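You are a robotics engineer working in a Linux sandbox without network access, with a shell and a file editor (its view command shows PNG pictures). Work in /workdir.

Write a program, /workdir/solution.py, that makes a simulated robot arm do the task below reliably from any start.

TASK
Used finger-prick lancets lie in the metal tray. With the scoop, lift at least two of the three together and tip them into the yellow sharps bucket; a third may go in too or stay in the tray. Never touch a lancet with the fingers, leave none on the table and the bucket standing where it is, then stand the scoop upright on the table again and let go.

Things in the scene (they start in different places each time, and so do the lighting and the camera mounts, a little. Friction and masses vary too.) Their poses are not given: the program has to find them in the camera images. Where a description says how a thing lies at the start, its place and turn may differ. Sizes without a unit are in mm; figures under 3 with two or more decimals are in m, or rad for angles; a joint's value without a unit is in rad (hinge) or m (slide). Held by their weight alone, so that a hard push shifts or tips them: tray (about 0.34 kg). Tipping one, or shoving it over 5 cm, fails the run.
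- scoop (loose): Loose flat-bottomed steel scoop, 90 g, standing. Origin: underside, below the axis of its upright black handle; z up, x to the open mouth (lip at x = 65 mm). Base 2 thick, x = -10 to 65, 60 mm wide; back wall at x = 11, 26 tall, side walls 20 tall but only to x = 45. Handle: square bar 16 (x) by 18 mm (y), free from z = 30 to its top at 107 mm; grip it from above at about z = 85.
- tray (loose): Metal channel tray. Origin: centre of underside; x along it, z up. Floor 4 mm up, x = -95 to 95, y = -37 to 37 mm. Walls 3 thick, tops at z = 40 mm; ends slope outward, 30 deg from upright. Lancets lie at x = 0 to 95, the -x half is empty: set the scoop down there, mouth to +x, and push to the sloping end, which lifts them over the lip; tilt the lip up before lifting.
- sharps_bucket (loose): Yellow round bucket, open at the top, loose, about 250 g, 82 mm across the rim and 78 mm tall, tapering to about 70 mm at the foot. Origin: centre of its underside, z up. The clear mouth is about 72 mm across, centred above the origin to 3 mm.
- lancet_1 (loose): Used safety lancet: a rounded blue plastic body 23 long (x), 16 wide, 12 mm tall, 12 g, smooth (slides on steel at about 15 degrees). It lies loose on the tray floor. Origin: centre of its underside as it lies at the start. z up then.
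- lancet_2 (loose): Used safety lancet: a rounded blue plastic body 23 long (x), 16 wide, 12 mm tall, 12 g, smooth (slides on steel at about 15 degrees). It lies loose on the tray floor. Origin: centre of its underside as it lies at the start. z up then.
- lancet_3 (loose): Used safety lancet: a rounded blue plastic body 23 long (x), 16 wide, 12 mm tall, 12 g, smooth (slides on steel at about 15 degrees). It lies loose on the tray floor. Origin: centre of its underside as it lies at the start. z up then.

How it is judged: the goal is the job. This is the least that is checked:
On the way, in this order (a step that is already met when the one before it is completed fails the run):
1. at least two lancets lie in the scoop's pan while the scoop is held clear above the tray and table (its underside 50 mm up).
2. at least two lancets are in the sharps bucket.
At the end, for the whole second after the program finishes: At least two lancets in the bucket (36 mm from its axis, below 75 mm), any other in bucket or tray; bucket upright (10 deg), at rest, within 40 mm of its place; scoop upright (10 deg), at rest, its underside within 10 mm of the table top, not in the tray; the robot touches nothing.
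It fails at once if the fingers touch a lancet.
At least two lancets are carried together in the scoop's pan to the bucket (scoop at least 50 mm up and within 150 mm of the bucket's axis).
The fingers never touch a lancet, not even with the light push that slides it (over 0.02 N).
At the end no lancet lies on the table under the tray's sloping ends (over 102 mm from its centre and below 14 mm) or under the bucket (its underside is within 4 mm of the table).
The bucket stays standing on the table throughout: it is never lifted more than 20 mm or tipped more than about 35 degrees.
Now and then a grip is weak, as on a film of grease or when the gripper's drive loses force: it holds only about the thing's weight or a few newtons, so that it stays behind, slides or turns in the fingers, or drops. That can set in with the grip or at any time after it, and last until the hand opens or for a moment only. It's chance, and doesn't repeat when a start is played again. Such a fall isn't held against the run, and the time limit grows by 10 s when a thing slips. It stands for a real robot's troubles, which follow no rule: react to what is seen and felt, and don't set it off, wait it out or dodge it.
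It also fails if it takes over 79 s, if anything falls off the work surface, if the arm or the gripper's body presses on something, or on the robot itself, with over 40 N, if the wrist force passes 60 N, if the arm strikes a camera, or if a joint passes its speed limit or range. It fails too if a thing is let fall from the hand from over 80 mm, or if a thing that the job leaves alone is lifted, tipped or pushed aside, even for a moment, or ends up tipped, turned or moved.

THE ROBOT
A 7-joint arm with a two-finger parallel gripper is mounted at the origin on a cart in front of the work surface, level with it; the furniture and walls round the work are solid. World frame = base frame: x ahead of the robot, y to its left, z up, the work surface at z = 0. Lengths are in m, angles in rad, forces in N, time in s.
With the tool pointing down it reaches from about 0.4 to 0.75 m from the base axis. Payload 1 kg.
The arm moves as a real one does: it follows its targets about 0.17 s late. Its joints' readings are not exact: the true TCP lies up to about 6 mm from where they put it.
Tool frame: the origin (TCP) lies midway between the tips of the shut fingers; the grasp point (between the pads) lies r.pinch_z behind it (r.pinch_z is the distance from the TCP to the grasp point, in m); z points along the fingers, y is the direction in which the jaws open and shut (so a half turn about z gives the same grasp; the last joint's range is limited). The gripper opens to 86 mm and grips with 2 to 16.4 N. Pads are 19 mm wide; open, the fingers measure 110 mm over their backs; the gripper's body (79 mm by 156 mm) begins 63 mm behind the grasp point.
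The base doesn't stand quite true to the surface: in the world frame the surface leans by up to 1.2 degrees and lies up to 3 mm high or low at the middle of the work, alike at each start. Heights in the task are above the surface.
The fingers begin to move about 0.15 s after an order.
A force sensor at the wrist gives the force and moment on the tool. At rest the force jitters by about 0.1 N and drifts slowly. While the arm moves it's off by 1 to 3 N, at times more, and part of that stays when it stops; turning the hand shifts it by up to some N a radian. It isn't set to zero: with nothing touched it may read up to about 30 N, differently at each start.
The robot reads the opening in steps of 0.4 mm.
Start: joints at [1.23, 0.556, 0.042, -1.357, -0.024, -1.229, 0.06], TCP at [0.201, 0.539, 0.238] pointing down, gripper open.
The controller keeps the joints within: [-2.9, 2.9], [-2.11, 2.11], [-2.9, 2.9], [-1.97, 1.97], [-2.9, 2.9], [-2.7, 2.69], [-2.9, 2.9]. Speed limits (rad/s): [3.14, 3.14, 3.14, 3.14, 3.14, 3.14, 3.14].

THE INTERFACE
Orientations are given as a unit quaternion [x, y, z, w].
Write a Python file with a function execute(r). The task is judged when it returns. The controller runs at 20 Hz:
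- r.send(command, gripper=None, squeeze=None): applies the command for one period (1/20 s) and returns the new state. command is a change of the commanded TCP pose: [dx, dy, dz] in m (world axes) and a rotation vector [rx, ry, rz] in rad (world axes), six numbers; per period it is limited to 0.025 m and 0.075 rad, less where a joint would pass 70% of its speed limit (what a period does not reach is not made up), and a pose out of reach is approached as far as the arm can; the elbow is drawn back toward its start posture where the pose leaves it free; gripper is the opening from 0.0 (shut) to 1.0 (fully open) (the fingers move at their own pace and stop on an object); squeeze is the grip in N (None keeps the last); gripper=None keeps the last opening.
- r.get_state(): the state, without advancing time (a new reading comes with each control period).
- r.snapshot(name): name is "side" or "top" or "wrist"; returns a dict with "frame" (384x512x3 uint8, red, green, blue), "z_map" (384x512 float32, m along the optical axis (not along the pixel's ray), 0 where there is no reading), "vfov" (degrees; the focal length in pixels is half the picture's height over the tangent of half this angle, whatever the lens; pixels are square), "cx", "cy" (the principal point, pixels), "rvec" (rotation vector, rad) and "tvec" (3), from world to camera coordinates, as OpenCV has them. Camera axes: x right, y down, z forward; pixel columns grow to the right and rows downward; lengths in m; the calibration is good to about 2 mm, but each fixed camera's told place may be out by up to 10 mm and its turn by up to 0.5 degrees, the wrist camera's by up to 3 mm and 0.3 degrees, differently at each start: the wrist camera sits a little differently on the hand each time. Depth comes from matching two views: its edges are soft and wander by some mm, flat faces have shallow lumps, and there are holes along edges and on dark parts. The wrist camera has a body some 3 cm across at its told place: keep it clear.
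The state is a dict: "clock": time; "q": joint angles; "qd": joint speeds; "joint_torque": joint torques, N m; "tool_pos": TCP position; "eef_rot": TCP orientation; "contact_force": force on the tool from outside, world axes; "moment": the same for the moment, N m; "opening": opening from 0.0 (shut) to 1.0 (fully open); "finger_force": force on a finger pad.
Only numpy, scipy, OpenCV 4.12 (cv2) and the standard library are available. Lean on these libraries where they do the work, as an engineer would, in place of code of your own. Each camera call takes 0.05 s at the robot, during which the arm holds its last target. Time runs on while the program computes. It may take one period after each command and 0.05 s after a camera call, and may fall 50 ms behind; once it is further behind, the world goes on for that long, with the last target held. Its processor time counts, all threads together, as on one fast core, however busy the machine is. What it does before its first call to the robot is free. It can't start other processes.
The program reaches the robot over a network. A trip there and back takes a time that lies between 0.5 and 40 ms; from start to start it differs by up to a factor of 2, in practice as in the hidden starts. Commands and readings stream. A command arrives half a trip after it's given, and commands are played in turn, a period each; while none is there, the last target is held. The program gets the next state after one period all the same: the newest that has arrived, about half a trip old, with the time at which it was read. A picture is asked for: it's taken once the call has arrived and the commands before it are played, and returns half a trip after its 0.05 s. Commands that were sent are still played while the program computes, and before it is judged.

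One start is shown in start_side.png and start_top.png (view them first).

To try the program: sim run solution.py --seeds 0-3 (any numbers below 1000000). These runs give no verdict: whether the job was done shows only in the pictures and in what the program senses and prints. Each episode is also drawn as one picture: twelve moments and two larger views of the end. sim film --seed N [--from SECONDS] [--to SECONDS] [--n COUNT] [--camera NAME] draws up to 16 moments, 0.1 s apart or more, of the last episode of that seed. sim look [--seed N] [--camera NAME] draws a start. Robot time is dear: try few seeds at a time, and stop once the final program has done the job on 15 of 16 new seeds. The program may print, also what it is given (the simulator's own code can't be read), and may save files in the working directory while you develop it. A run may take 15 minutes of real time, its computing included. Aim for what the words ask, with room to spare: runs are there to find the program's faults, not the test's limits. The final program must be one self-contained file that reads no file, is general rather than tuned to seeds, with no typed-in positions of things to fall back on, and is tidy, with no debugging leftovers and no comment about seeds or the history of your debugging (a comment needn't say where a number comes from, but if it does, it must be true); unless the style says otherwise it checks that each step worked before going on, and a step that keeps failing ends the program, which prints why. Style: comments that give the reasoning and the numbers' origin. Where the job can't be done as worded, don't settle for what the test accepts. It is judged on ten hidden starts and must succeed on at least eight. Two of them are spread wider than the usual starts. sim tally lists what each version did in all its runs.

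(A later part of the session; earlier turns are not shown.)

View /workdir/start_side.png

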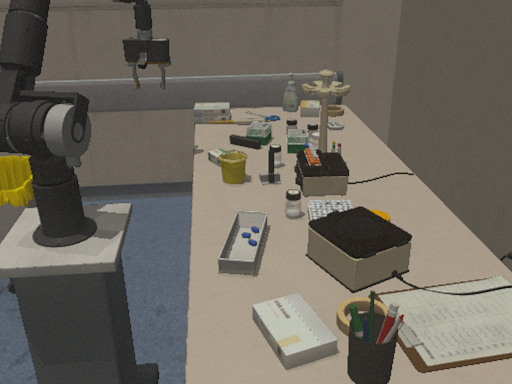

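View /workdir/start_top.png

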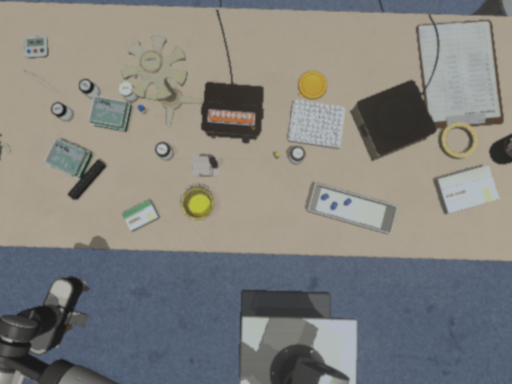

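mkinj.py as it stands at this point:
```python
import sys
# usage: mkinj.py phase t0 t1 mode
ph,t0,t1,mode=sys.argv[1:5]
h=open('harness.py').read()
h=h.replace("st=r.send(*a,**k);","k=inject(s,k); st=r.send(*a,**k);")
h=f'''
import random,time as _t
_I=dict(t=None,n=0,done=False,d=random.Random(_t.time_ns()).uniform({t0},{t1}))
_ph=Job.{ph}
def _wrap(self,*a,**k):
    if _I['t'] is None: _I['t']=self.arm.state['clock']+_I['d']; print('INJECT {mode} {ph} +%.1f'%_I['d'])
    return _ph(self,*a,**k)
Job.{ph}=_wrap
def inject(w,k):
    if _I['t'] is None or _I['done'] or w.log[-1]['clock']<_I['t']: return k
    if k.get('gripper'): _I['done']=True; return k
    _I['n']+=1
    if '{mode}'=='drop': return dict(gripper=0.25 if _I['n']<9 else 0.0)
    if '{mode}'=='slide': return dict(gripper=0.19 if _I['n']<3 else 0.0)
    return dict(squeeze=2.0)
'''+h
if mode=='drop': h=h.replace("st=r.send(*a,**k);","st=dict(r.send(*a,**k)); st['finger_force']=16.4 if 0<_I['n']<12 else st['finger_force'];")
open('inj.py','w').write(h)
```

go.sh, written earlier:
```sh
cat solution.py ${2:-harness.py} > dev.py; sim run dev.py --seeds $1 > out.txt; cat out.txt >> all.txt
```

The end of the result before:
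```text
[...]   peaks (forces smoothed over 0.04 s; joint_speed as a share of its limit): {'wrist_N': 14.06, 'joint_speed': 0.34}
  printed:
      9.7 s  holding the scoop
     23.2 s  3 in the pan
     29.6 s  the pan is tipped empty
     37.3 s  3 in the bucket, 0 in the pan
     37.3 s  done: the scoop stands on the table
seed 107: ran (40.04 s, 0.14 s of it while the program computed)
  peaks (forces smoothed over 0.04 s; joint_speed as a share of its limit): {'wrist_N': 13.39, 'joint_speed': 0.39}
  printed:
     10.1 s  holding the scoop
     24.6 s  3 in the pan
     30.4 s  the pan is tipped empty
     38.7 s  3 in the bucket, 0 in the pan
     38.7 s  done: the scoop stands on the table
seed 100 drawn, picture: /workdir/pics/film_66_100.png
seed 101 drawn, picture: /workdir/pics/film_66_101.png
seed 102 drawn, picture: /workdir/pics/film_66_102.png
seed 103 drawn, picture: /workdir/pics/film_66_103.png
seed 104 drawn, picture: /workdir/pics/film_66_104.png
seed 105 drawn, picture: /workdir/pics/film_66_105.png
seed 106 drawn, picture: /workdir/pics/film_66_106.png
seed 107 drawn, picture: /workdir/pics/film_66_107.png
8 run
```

```bash
cd /workdir; sim run solution.py --seeds 108-115 | tee f2.txt | grep -v drawn; python3 -c "
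import cv2,glob,numpy as np
for j,rg in enumerate((range(100,108),range(108,116))):
    I=[cv2.imread(sorted(glob.glob('pics/film_*_%d.png'%s))[-1])[675:] for s in rg]
    I=[np.hstack([i[40:360,100:500],i[70:390,680:1200]]) for i in I]
    cv2.imwrite('e%d.png'%j,np.vstack([np.hstack(I[k:k+2]) for k in range(0,8,2)]))"
```

View /workdir/e0.png

View /workdir/e1.png

```text
seed 108: ran (38.61 s, 0.11 s of it while the program computed)
  peaks (forces smoothed over 0.04 s; joint_speed as a share of its limit): {'wrist_N': 15.69, 'joint_speed': 0.4}
  printed:
      9.7 s  holding the scoop
     23.6 s  3 in the pan
     29.0 s  the pan is tipped empty
     37.3 s  3 in the bucket, 0 in the pan
     37.3 s  done: the scoop stands on the table
seed 109: ran (36.78 s, 0.28 s of it while the program computed)
  peaks (forces smoothed over 0.04 s; joint_speed as a share of its limit): {'wrist_N': 14.49, 'joint_speed': 0.32}
  printed:
      8.9 s  holding the scoop
     21.7 s  3 in the pan
     27.6 s  the pan is tipped empty
     35.4 s  3 in the bucket, 0 in the pan
     35.4 s  done: the scoop stands on the table
seed 110: ran (38.18 s, 0.32 s of it while the program computed)
  peaks (forces smoothed over 0.04 s; joint_speed as a share of its limit): {'wrist_N': 14.01, 'joint_speed': 0.38}
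  printed:
      9.2 s  holding the scoop
     23.0 s  3 in the pan
     28.8 s  the pan is tipped empty
     36.8 s  3 in the bucket, 0 in the pan
     36.8 s  done: the scoop stands on the table
seed 111: ran (38.32 s, 0.23 s of it while the program computed)
  peaks (forces smoothed over 0.04 s; joint_speed as a share of its limit): {'wrist_N': 13.55, 'joint_speed': 0.47}
  printed:
      9.7 s  holding the scoop
     22.6 s  3 in the pan
     28.8 s  the pan is tipped empty
     37.0 s  3 in the bucket, 0 in the pan
     37.0 s  done: the scoop stands on the table
seed 112: ran (39.67 s, 0.21 s of it while the program computed)
  peaks (forces smoothed over 0.04 s; joint_speed as a share of its limit): {'wrist_N': 14.15, 'joint_speed': 0.41}
  printed:
      9.3 s  holding the scoop
     21.8 s  3 in the pan
     28.1 s  the pan is tipped empty
     38.3 s  3 in the bucket, 0 in the pan
     38.3 s  done: the scoop stands on the table
seed 113: ran (39.42 s, 0.28 s of it while the program computed)
  peaks (forces smoothed over 0.04 s; joint_speed as a share of its limit): {'wrist_N': 11.93, 'joint_speed': 0.47}
  printed:
     10.3 s  holding the scoop
     24.2 s  3 in the pan
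     29.8 s  the pan is tipped empty
     38.1 s  3 in the bucket, 0 in the pan
     38.1 s  done: the scoop stands on the table
seed 114: ran (39.53 s, 0.28 s of it while the program computed)
  peaks (forces smoothed over 0.04 s; joint_speed as a share of its limit): {'wrist_N': 12.98, 'joint_speed': 0.31}
  printed:
      9.9 s  holding the scoop
     24.0 s  3 in the pan
     30.2 s  the pan is tipped empty
     38.2 s  3 in the bucket, 0 in the pan
     38.2 s  done: the scoop stands on the table
seed 115: ran (35.83 s, 0.28 s of it while the program computed)
  peaks (forces smoothed over 0.04 s; joint_speed as a share of its limit): {'wrist_N': 15.42, 'joint_speed': 0.42}
  printed:
      8.6 s  holding the scoop
     21.5 s  3 in the pan
     26.8 s  the pan is tipped empty
     34.5 s  3 in the bucket, 0 in the pan
     34.5 s  done: the scoop stands on the table
8 run
```

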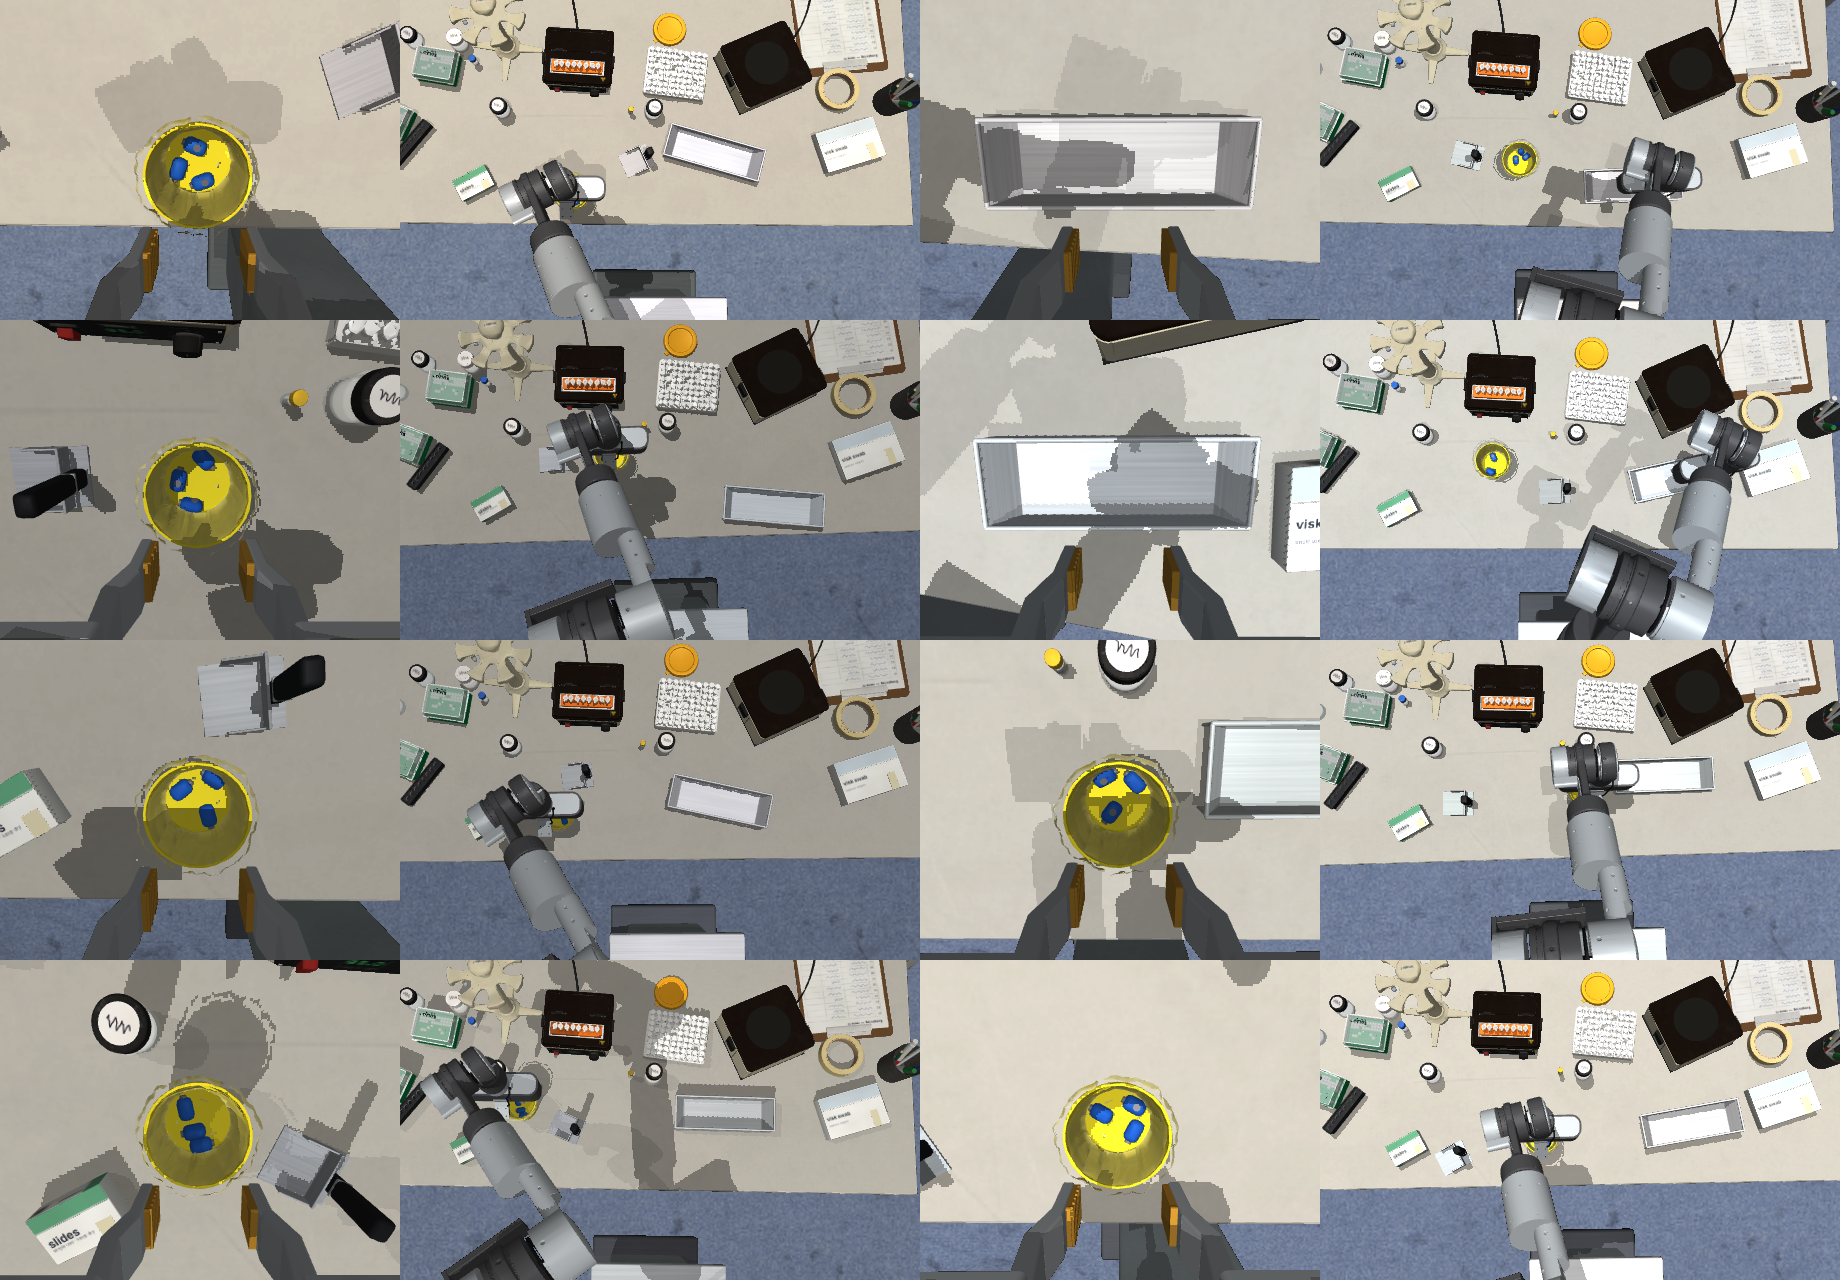

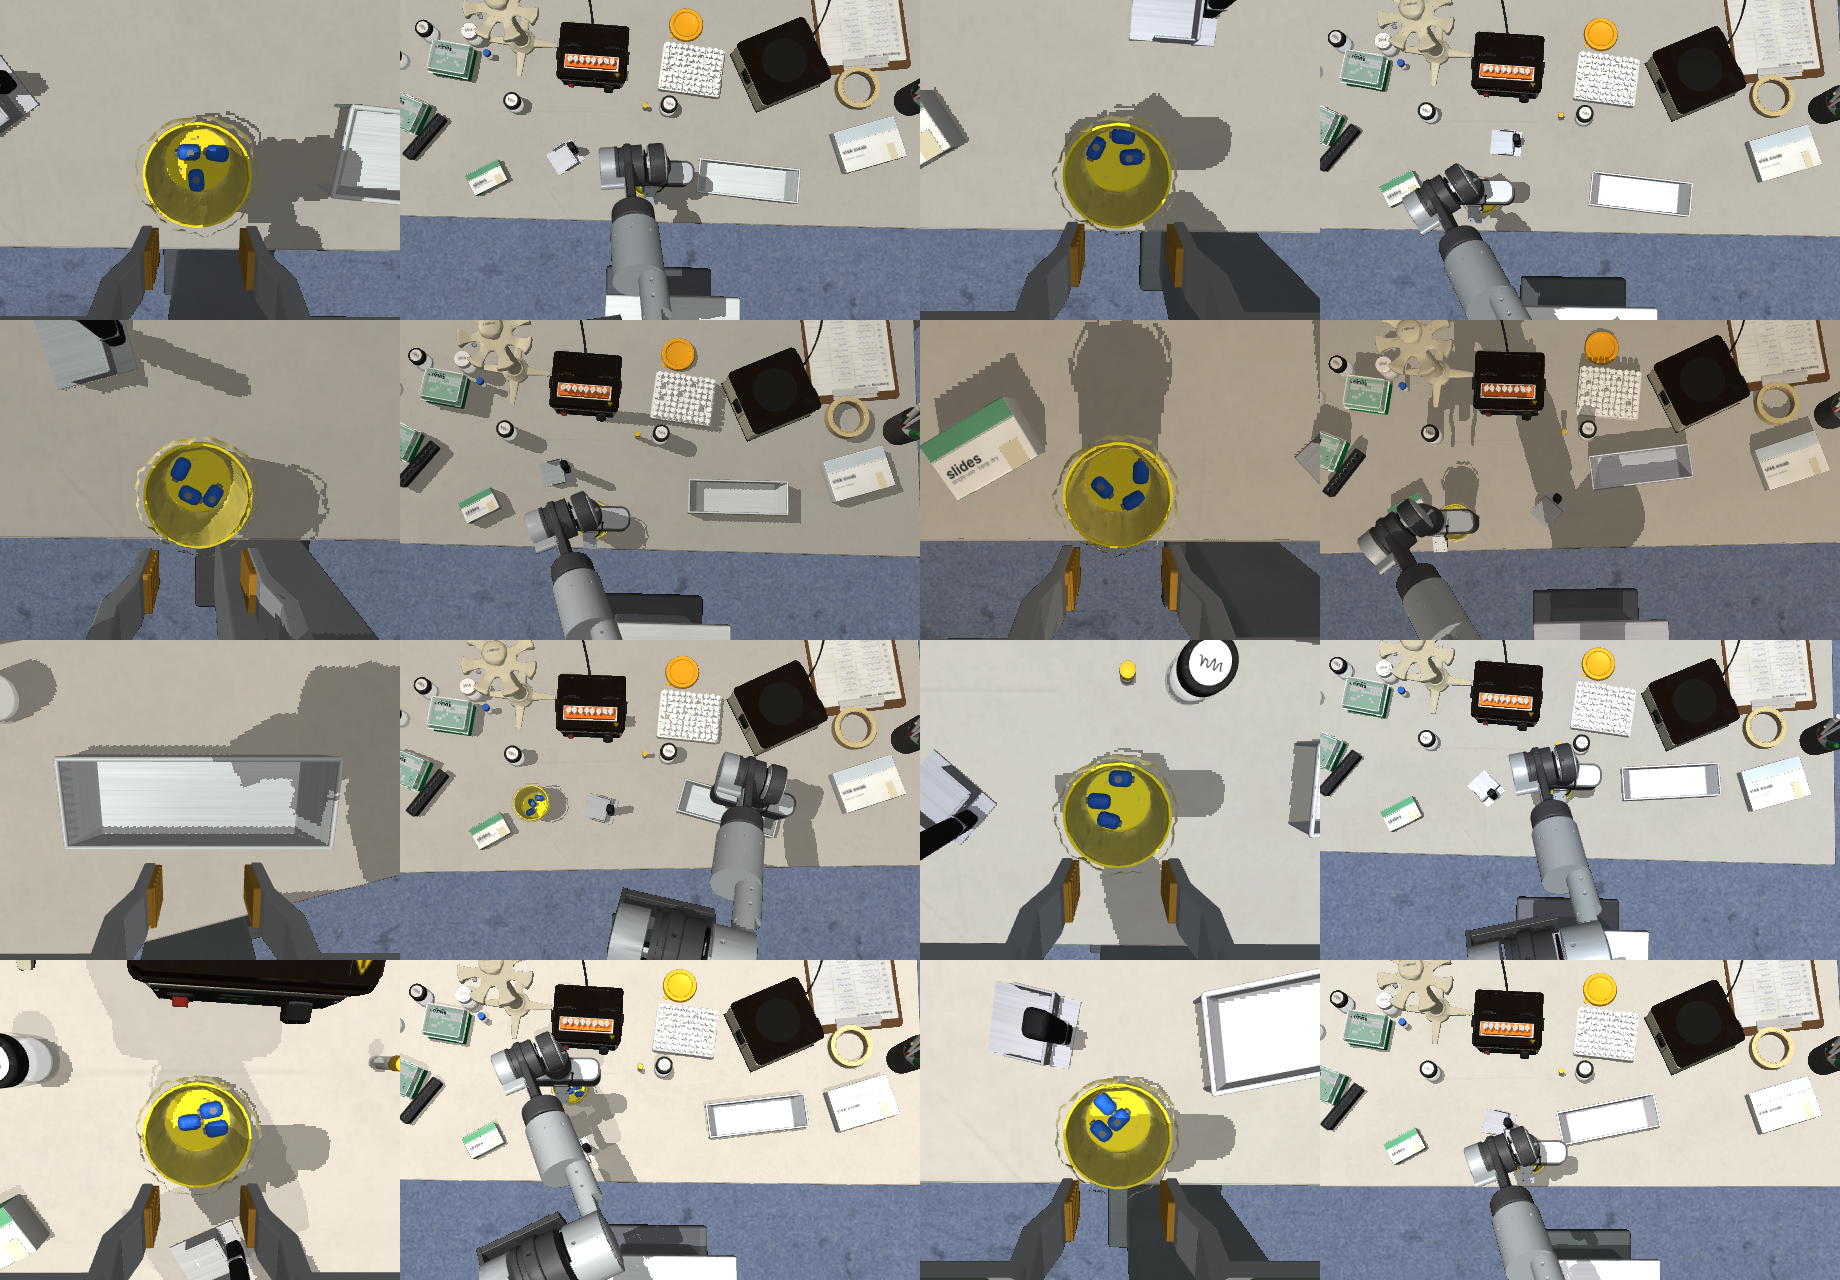

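```bash
cd /workdir; sim film --seed 103 --from 27.4 --to 37 --n 12 --camera wrist; sim film --seed 112 --from 35.4 --to 36.2 --n 2 --camera wrist; sim film --seed 101 --from 35.2 --to 36 --n 2 --camera wrist; ls -t pics | head -3; sim tally | tail -8
```

```text
picture: /workdir/pics/part_2_103.png
picture: /workdir/pics/part_3_112.png
picture: /workdir/pics/part_4_101.png
part_4_101.png
part_3_112.png
part_2_103.png
version 8, probe.py: 1 runs, on seeds 0; peak wrist force 1 N, highest fall 0 mm, largest shift of a thing to be left alone 0 mm
version 9, dev.py: 4 runs, on seeds 16-19; peak wrist force 12 N, highest fall 60 mm, largest shift of a thing to be left alone 1 mm
version 10, dev.py: 3 runs, on seeds 20-22; peak wrist force 14 N, highest fall 42 mm, largest shift of a thing to be left alone 0 mm
version 11, dev.py: 3 runs, on seeds 23-25; peak wrist force 15 N, highest fall 74 mm, largest shift of a thing to be left alone 0 mm
version 12, dev.py: 3 runs, on seeds 26-28; peak wrist force 16 N, highest fall 66 mm, largest shift of a thing to be left alone 0 mm
version 13, dev.py: 2 runs, on seeds 29-30; peak wrist force 16 N, highest fall 52 mm, largest shift of a thing to be left alone 0 mm
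version 14, dev.py: 1 runs, on seeds 31; peak wrist force 17 N, highest fall 39 mm, largest shift of a thing to be left alone 1 mm
version 15, solution.py as it stands: 16 runs, on seeds 100-115; peak wrist force 16 N, highest fall 63 mm, largest shift of a thing to be left alone 1 mm
```

View /workdir/pics/part_2_103.png

View /workdir/pics/part_3_112.png

View /workdir/pics/part_4_101.png

```bash
cd /workdir; sim tally; grep -c '#D' solution.py
```

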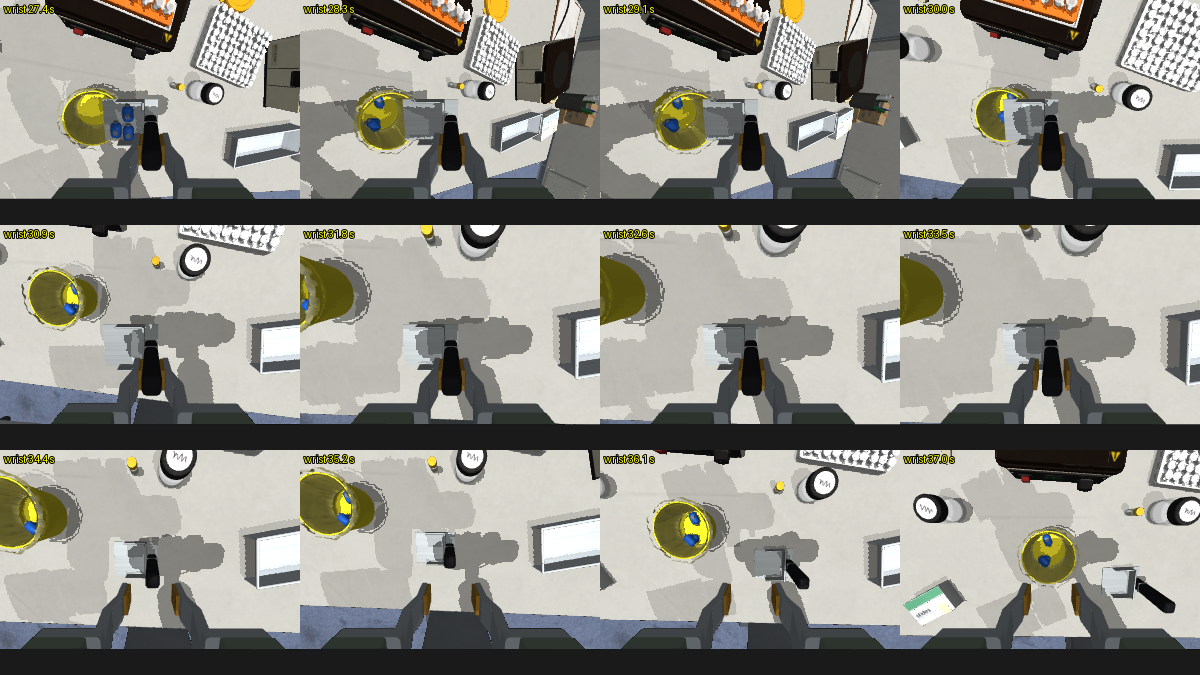

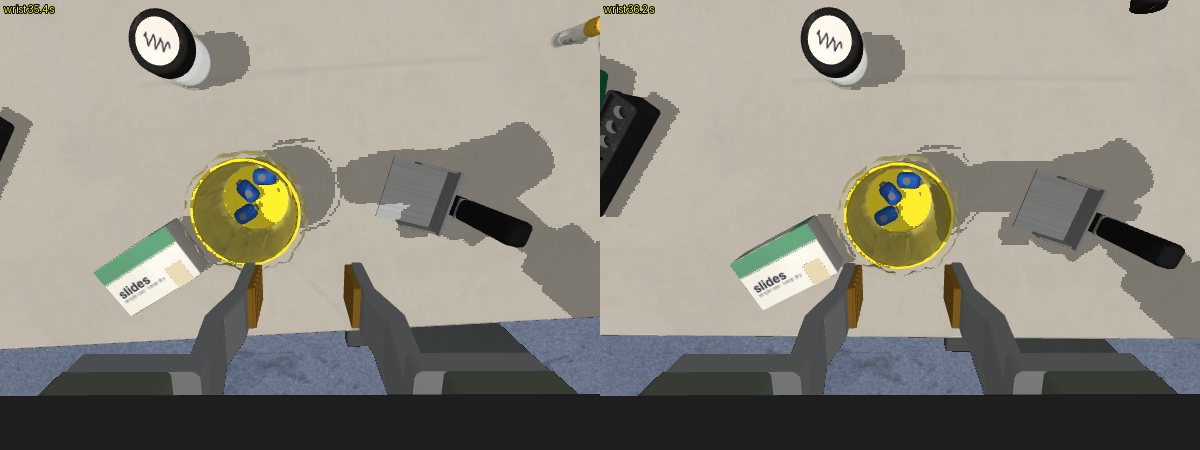

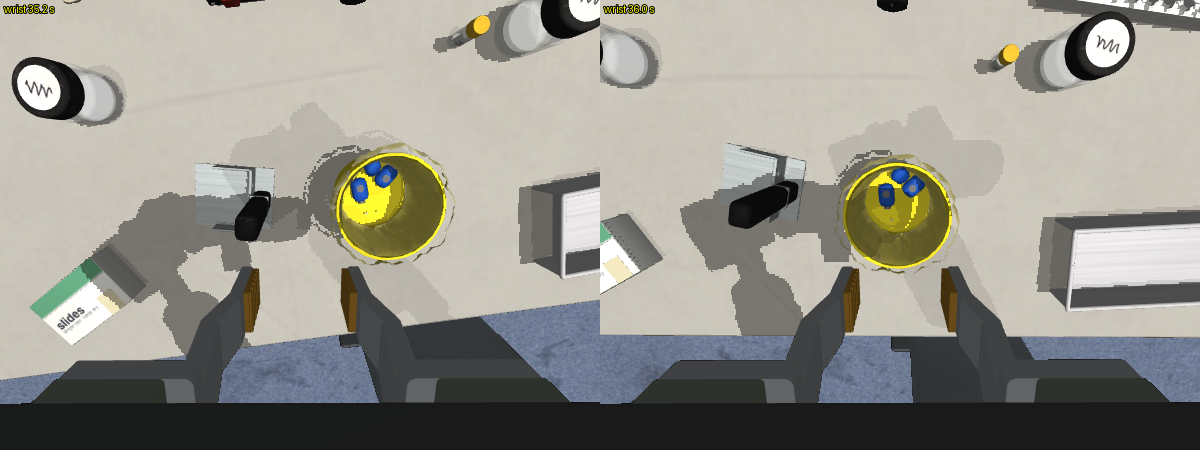

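```text
versions 1-3: 24 runs
version 4, dev.py: 1 runs, on seeds 0; peak wrist force 13 N, highest fall 42 mm, largest shift of a thing to be left alone 0 mm
version 5, dev.py: 4 runs, on seeds 1-4; peak wrist force 19 N, highest fall 63 mm, largest shift of a thing to be left alone 0 mm
version 6, dev.py: 6 runs, on seeds 2,5-9; peak wrist force 15 N, highest fall 56 mm, largest shift of a thing to be left alone 1 mm
version 7, dev.py: 6 runs, on seeds 10-15; peak wrist force 15 N, highest fall 53 mm, largest shift of a thing to be left alone 5 mm
version 8, probe.py: 1 runs, on seeds 0; peak wrist force 1 N, highest fall 0 mm, largest shift of a thing to be left alone 0 mm
version 9, dev.py: 4 runs, on seeds 16-19; peak wrist force 12 N, highest fall 60 mm, largest shift of a thing to be left alone 1 mm
version 10, dev.py: 3 runs, on seeds 20-22; peak wrist force 14 N, highest fall 42 mm, largest shift of a thing to be left alone 0 mm
version 11, dev.py: 3 runs, on seeds 23-25; peak wrist force 15 N, highest fall 74 mm, largest shift of a thing to be left alone 0 mm
version 12, dev.py: 3 runs, on seeds 26-28; peak wrist force 16 N, highest fall 66 mm, largest shift of a thing to be left alone 0 mm
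version 13, dev.py: 2 runs, on seeds 29-30; peak wrist force 16 N, highest fall 52 mm, largest shift of a thing to be left alone 0 mm
version 14, dev.py: 1 runs, on seeds 31; peak wrist force 17 N, highest fall 39 mm, largest shift of a thing to be left alone 1 mm
version 15, solution.py as it stands: 16 runs, on seeds 100-115; peak wrist force 16 N, highest fall 63 mm, largest shift of a thing to be left alone 1 mm
0
```

```bash
cd /workdir; sim film --seed 103 --from 29 --to 36.4 --n 2 --camera wrist; python3 -c "
import cv2; i=cv2.imread('pics/part_5_103.png'); cv2.imwrite('m.png',cv2.resize(i[120:330,80:960],None,fx=2,fy=2))"
python3 mkinj.py pour 2.2 2.4 weak; sh go.sh 28 inj.py; grep -v 'TAG\|drawn' out.txt;  python3 mkinj.py push 2 4 drop; sh go.sh 32 inj.py; grep -v 'TAG\|drawn' out.txt; python3 mkinj.py pour 5.2 5.4 weak; sh go.sh 33 inj.py; grep -v 'TAG\|drawn' out.txt; sim tally | tail -4
```

View /workdir/m.png

```text
picture: /workdir/pics/part_5_103.png
seed 28: ran (49.01 s, 1.22 s of it while the program computed)
  peaks (forces smoothed over 0.04 s; joint_speed as a share of its limit): {'wrist_N': 15.05, 'joint_speed': 0.34}
  printed:
      8.8 s  holding the scoop
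     22.3 s  2 in the pan
    INJECT weak pour +2.3
     24.7 s  slip: the fingers have lost their force
     33.8 s  holding the scoop
     39.4 s  the pan is tipped empty
     47.6 s  3 in the bucket, 0 in the pan
     47.6 s  done: the scoop stands on the table
1 run
seed 32: ran (56.58 s, 1.36 s of it while the program computed)
  peaks (forces smoothed over 0.04 s; joint_speed as a share of its limit): {'wrist_N': 15.12, 'joint_speed': 0.32}
  printed:
      9.6 s  holding the scoop
    INJECT drop push +2.1
     17.3 s  slip: the fingers have lost their force
     23.4 s  holding the scoop
     23.5 s  slip: the fingers have lost their force
     29.9 s  holding the scoop
     37.7 s  3 in the pan
     44.1 s  the pan is tipped empty
     55.1 s  3 in the bucket, 0 in the pan
     55.1 s  done: the scoop stands on the table
1 run
seed 33: ran (37.12 s, 0.62 s of it while the program computed)
  peaks (forces smoothed over 0.04 s; joint_speed as a share of its limit): {'wrist_N': 15.49, 'joint_speed': 0.31}
  printed:
      9.0 s  holding the scoop
     21.8 s  2 in the pan
    INJECT weak pour +5.4
     27.2 s  slip: the fingers have lost their force
     35.8 s  3 in the bucket, 0 in the pan
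     35.8 s  done: the scoop stands on the table
1 run
version 15, solution.py as it stands: 16 runs, on seeds 100-115; peak wrist force 16 N, highest fall 63 mm, largest shift of a thing to be left alone 1 mm
version 16, dev.py: 1 runs, on seeds 28; peak wrist force 15 N, highest fall 54 mm, largest shift of a thing to be left alone 1 mm
version 17, dev.py: 1 runs, on seeds 32; peak wrist force 15 N, highest fall 53 mm, largest shift of a thing to be left alone 0 mm
version 18, dev.py: 1 runs, on seeds 33; peak wrist force 16 N, highest fall 49 mm, largest shift of a thing to be left alone 0 mm
```

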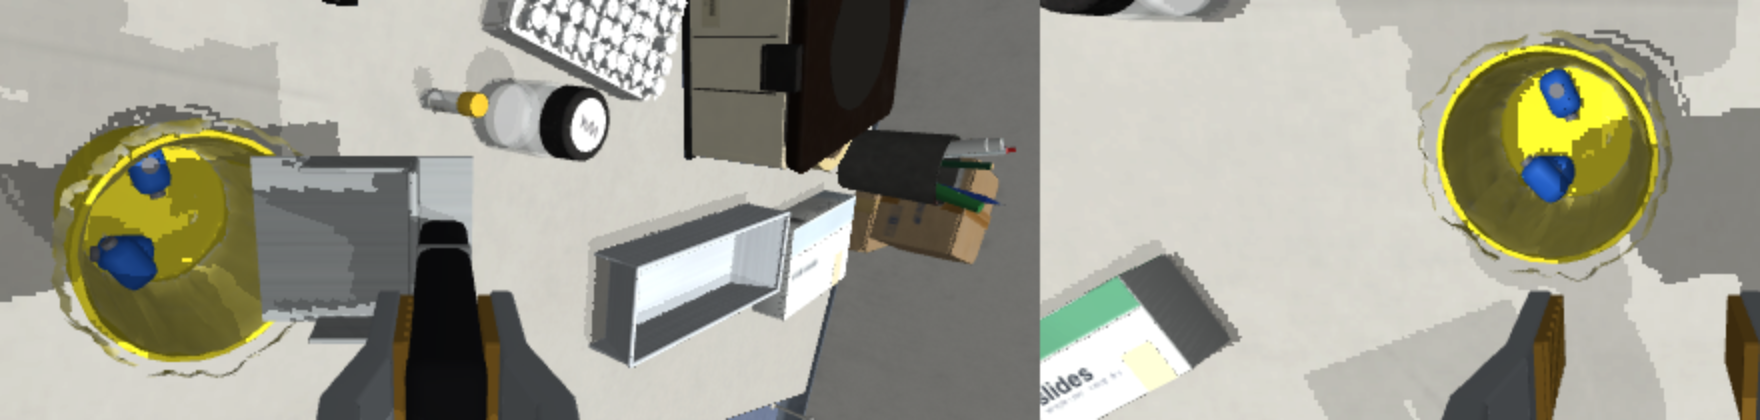

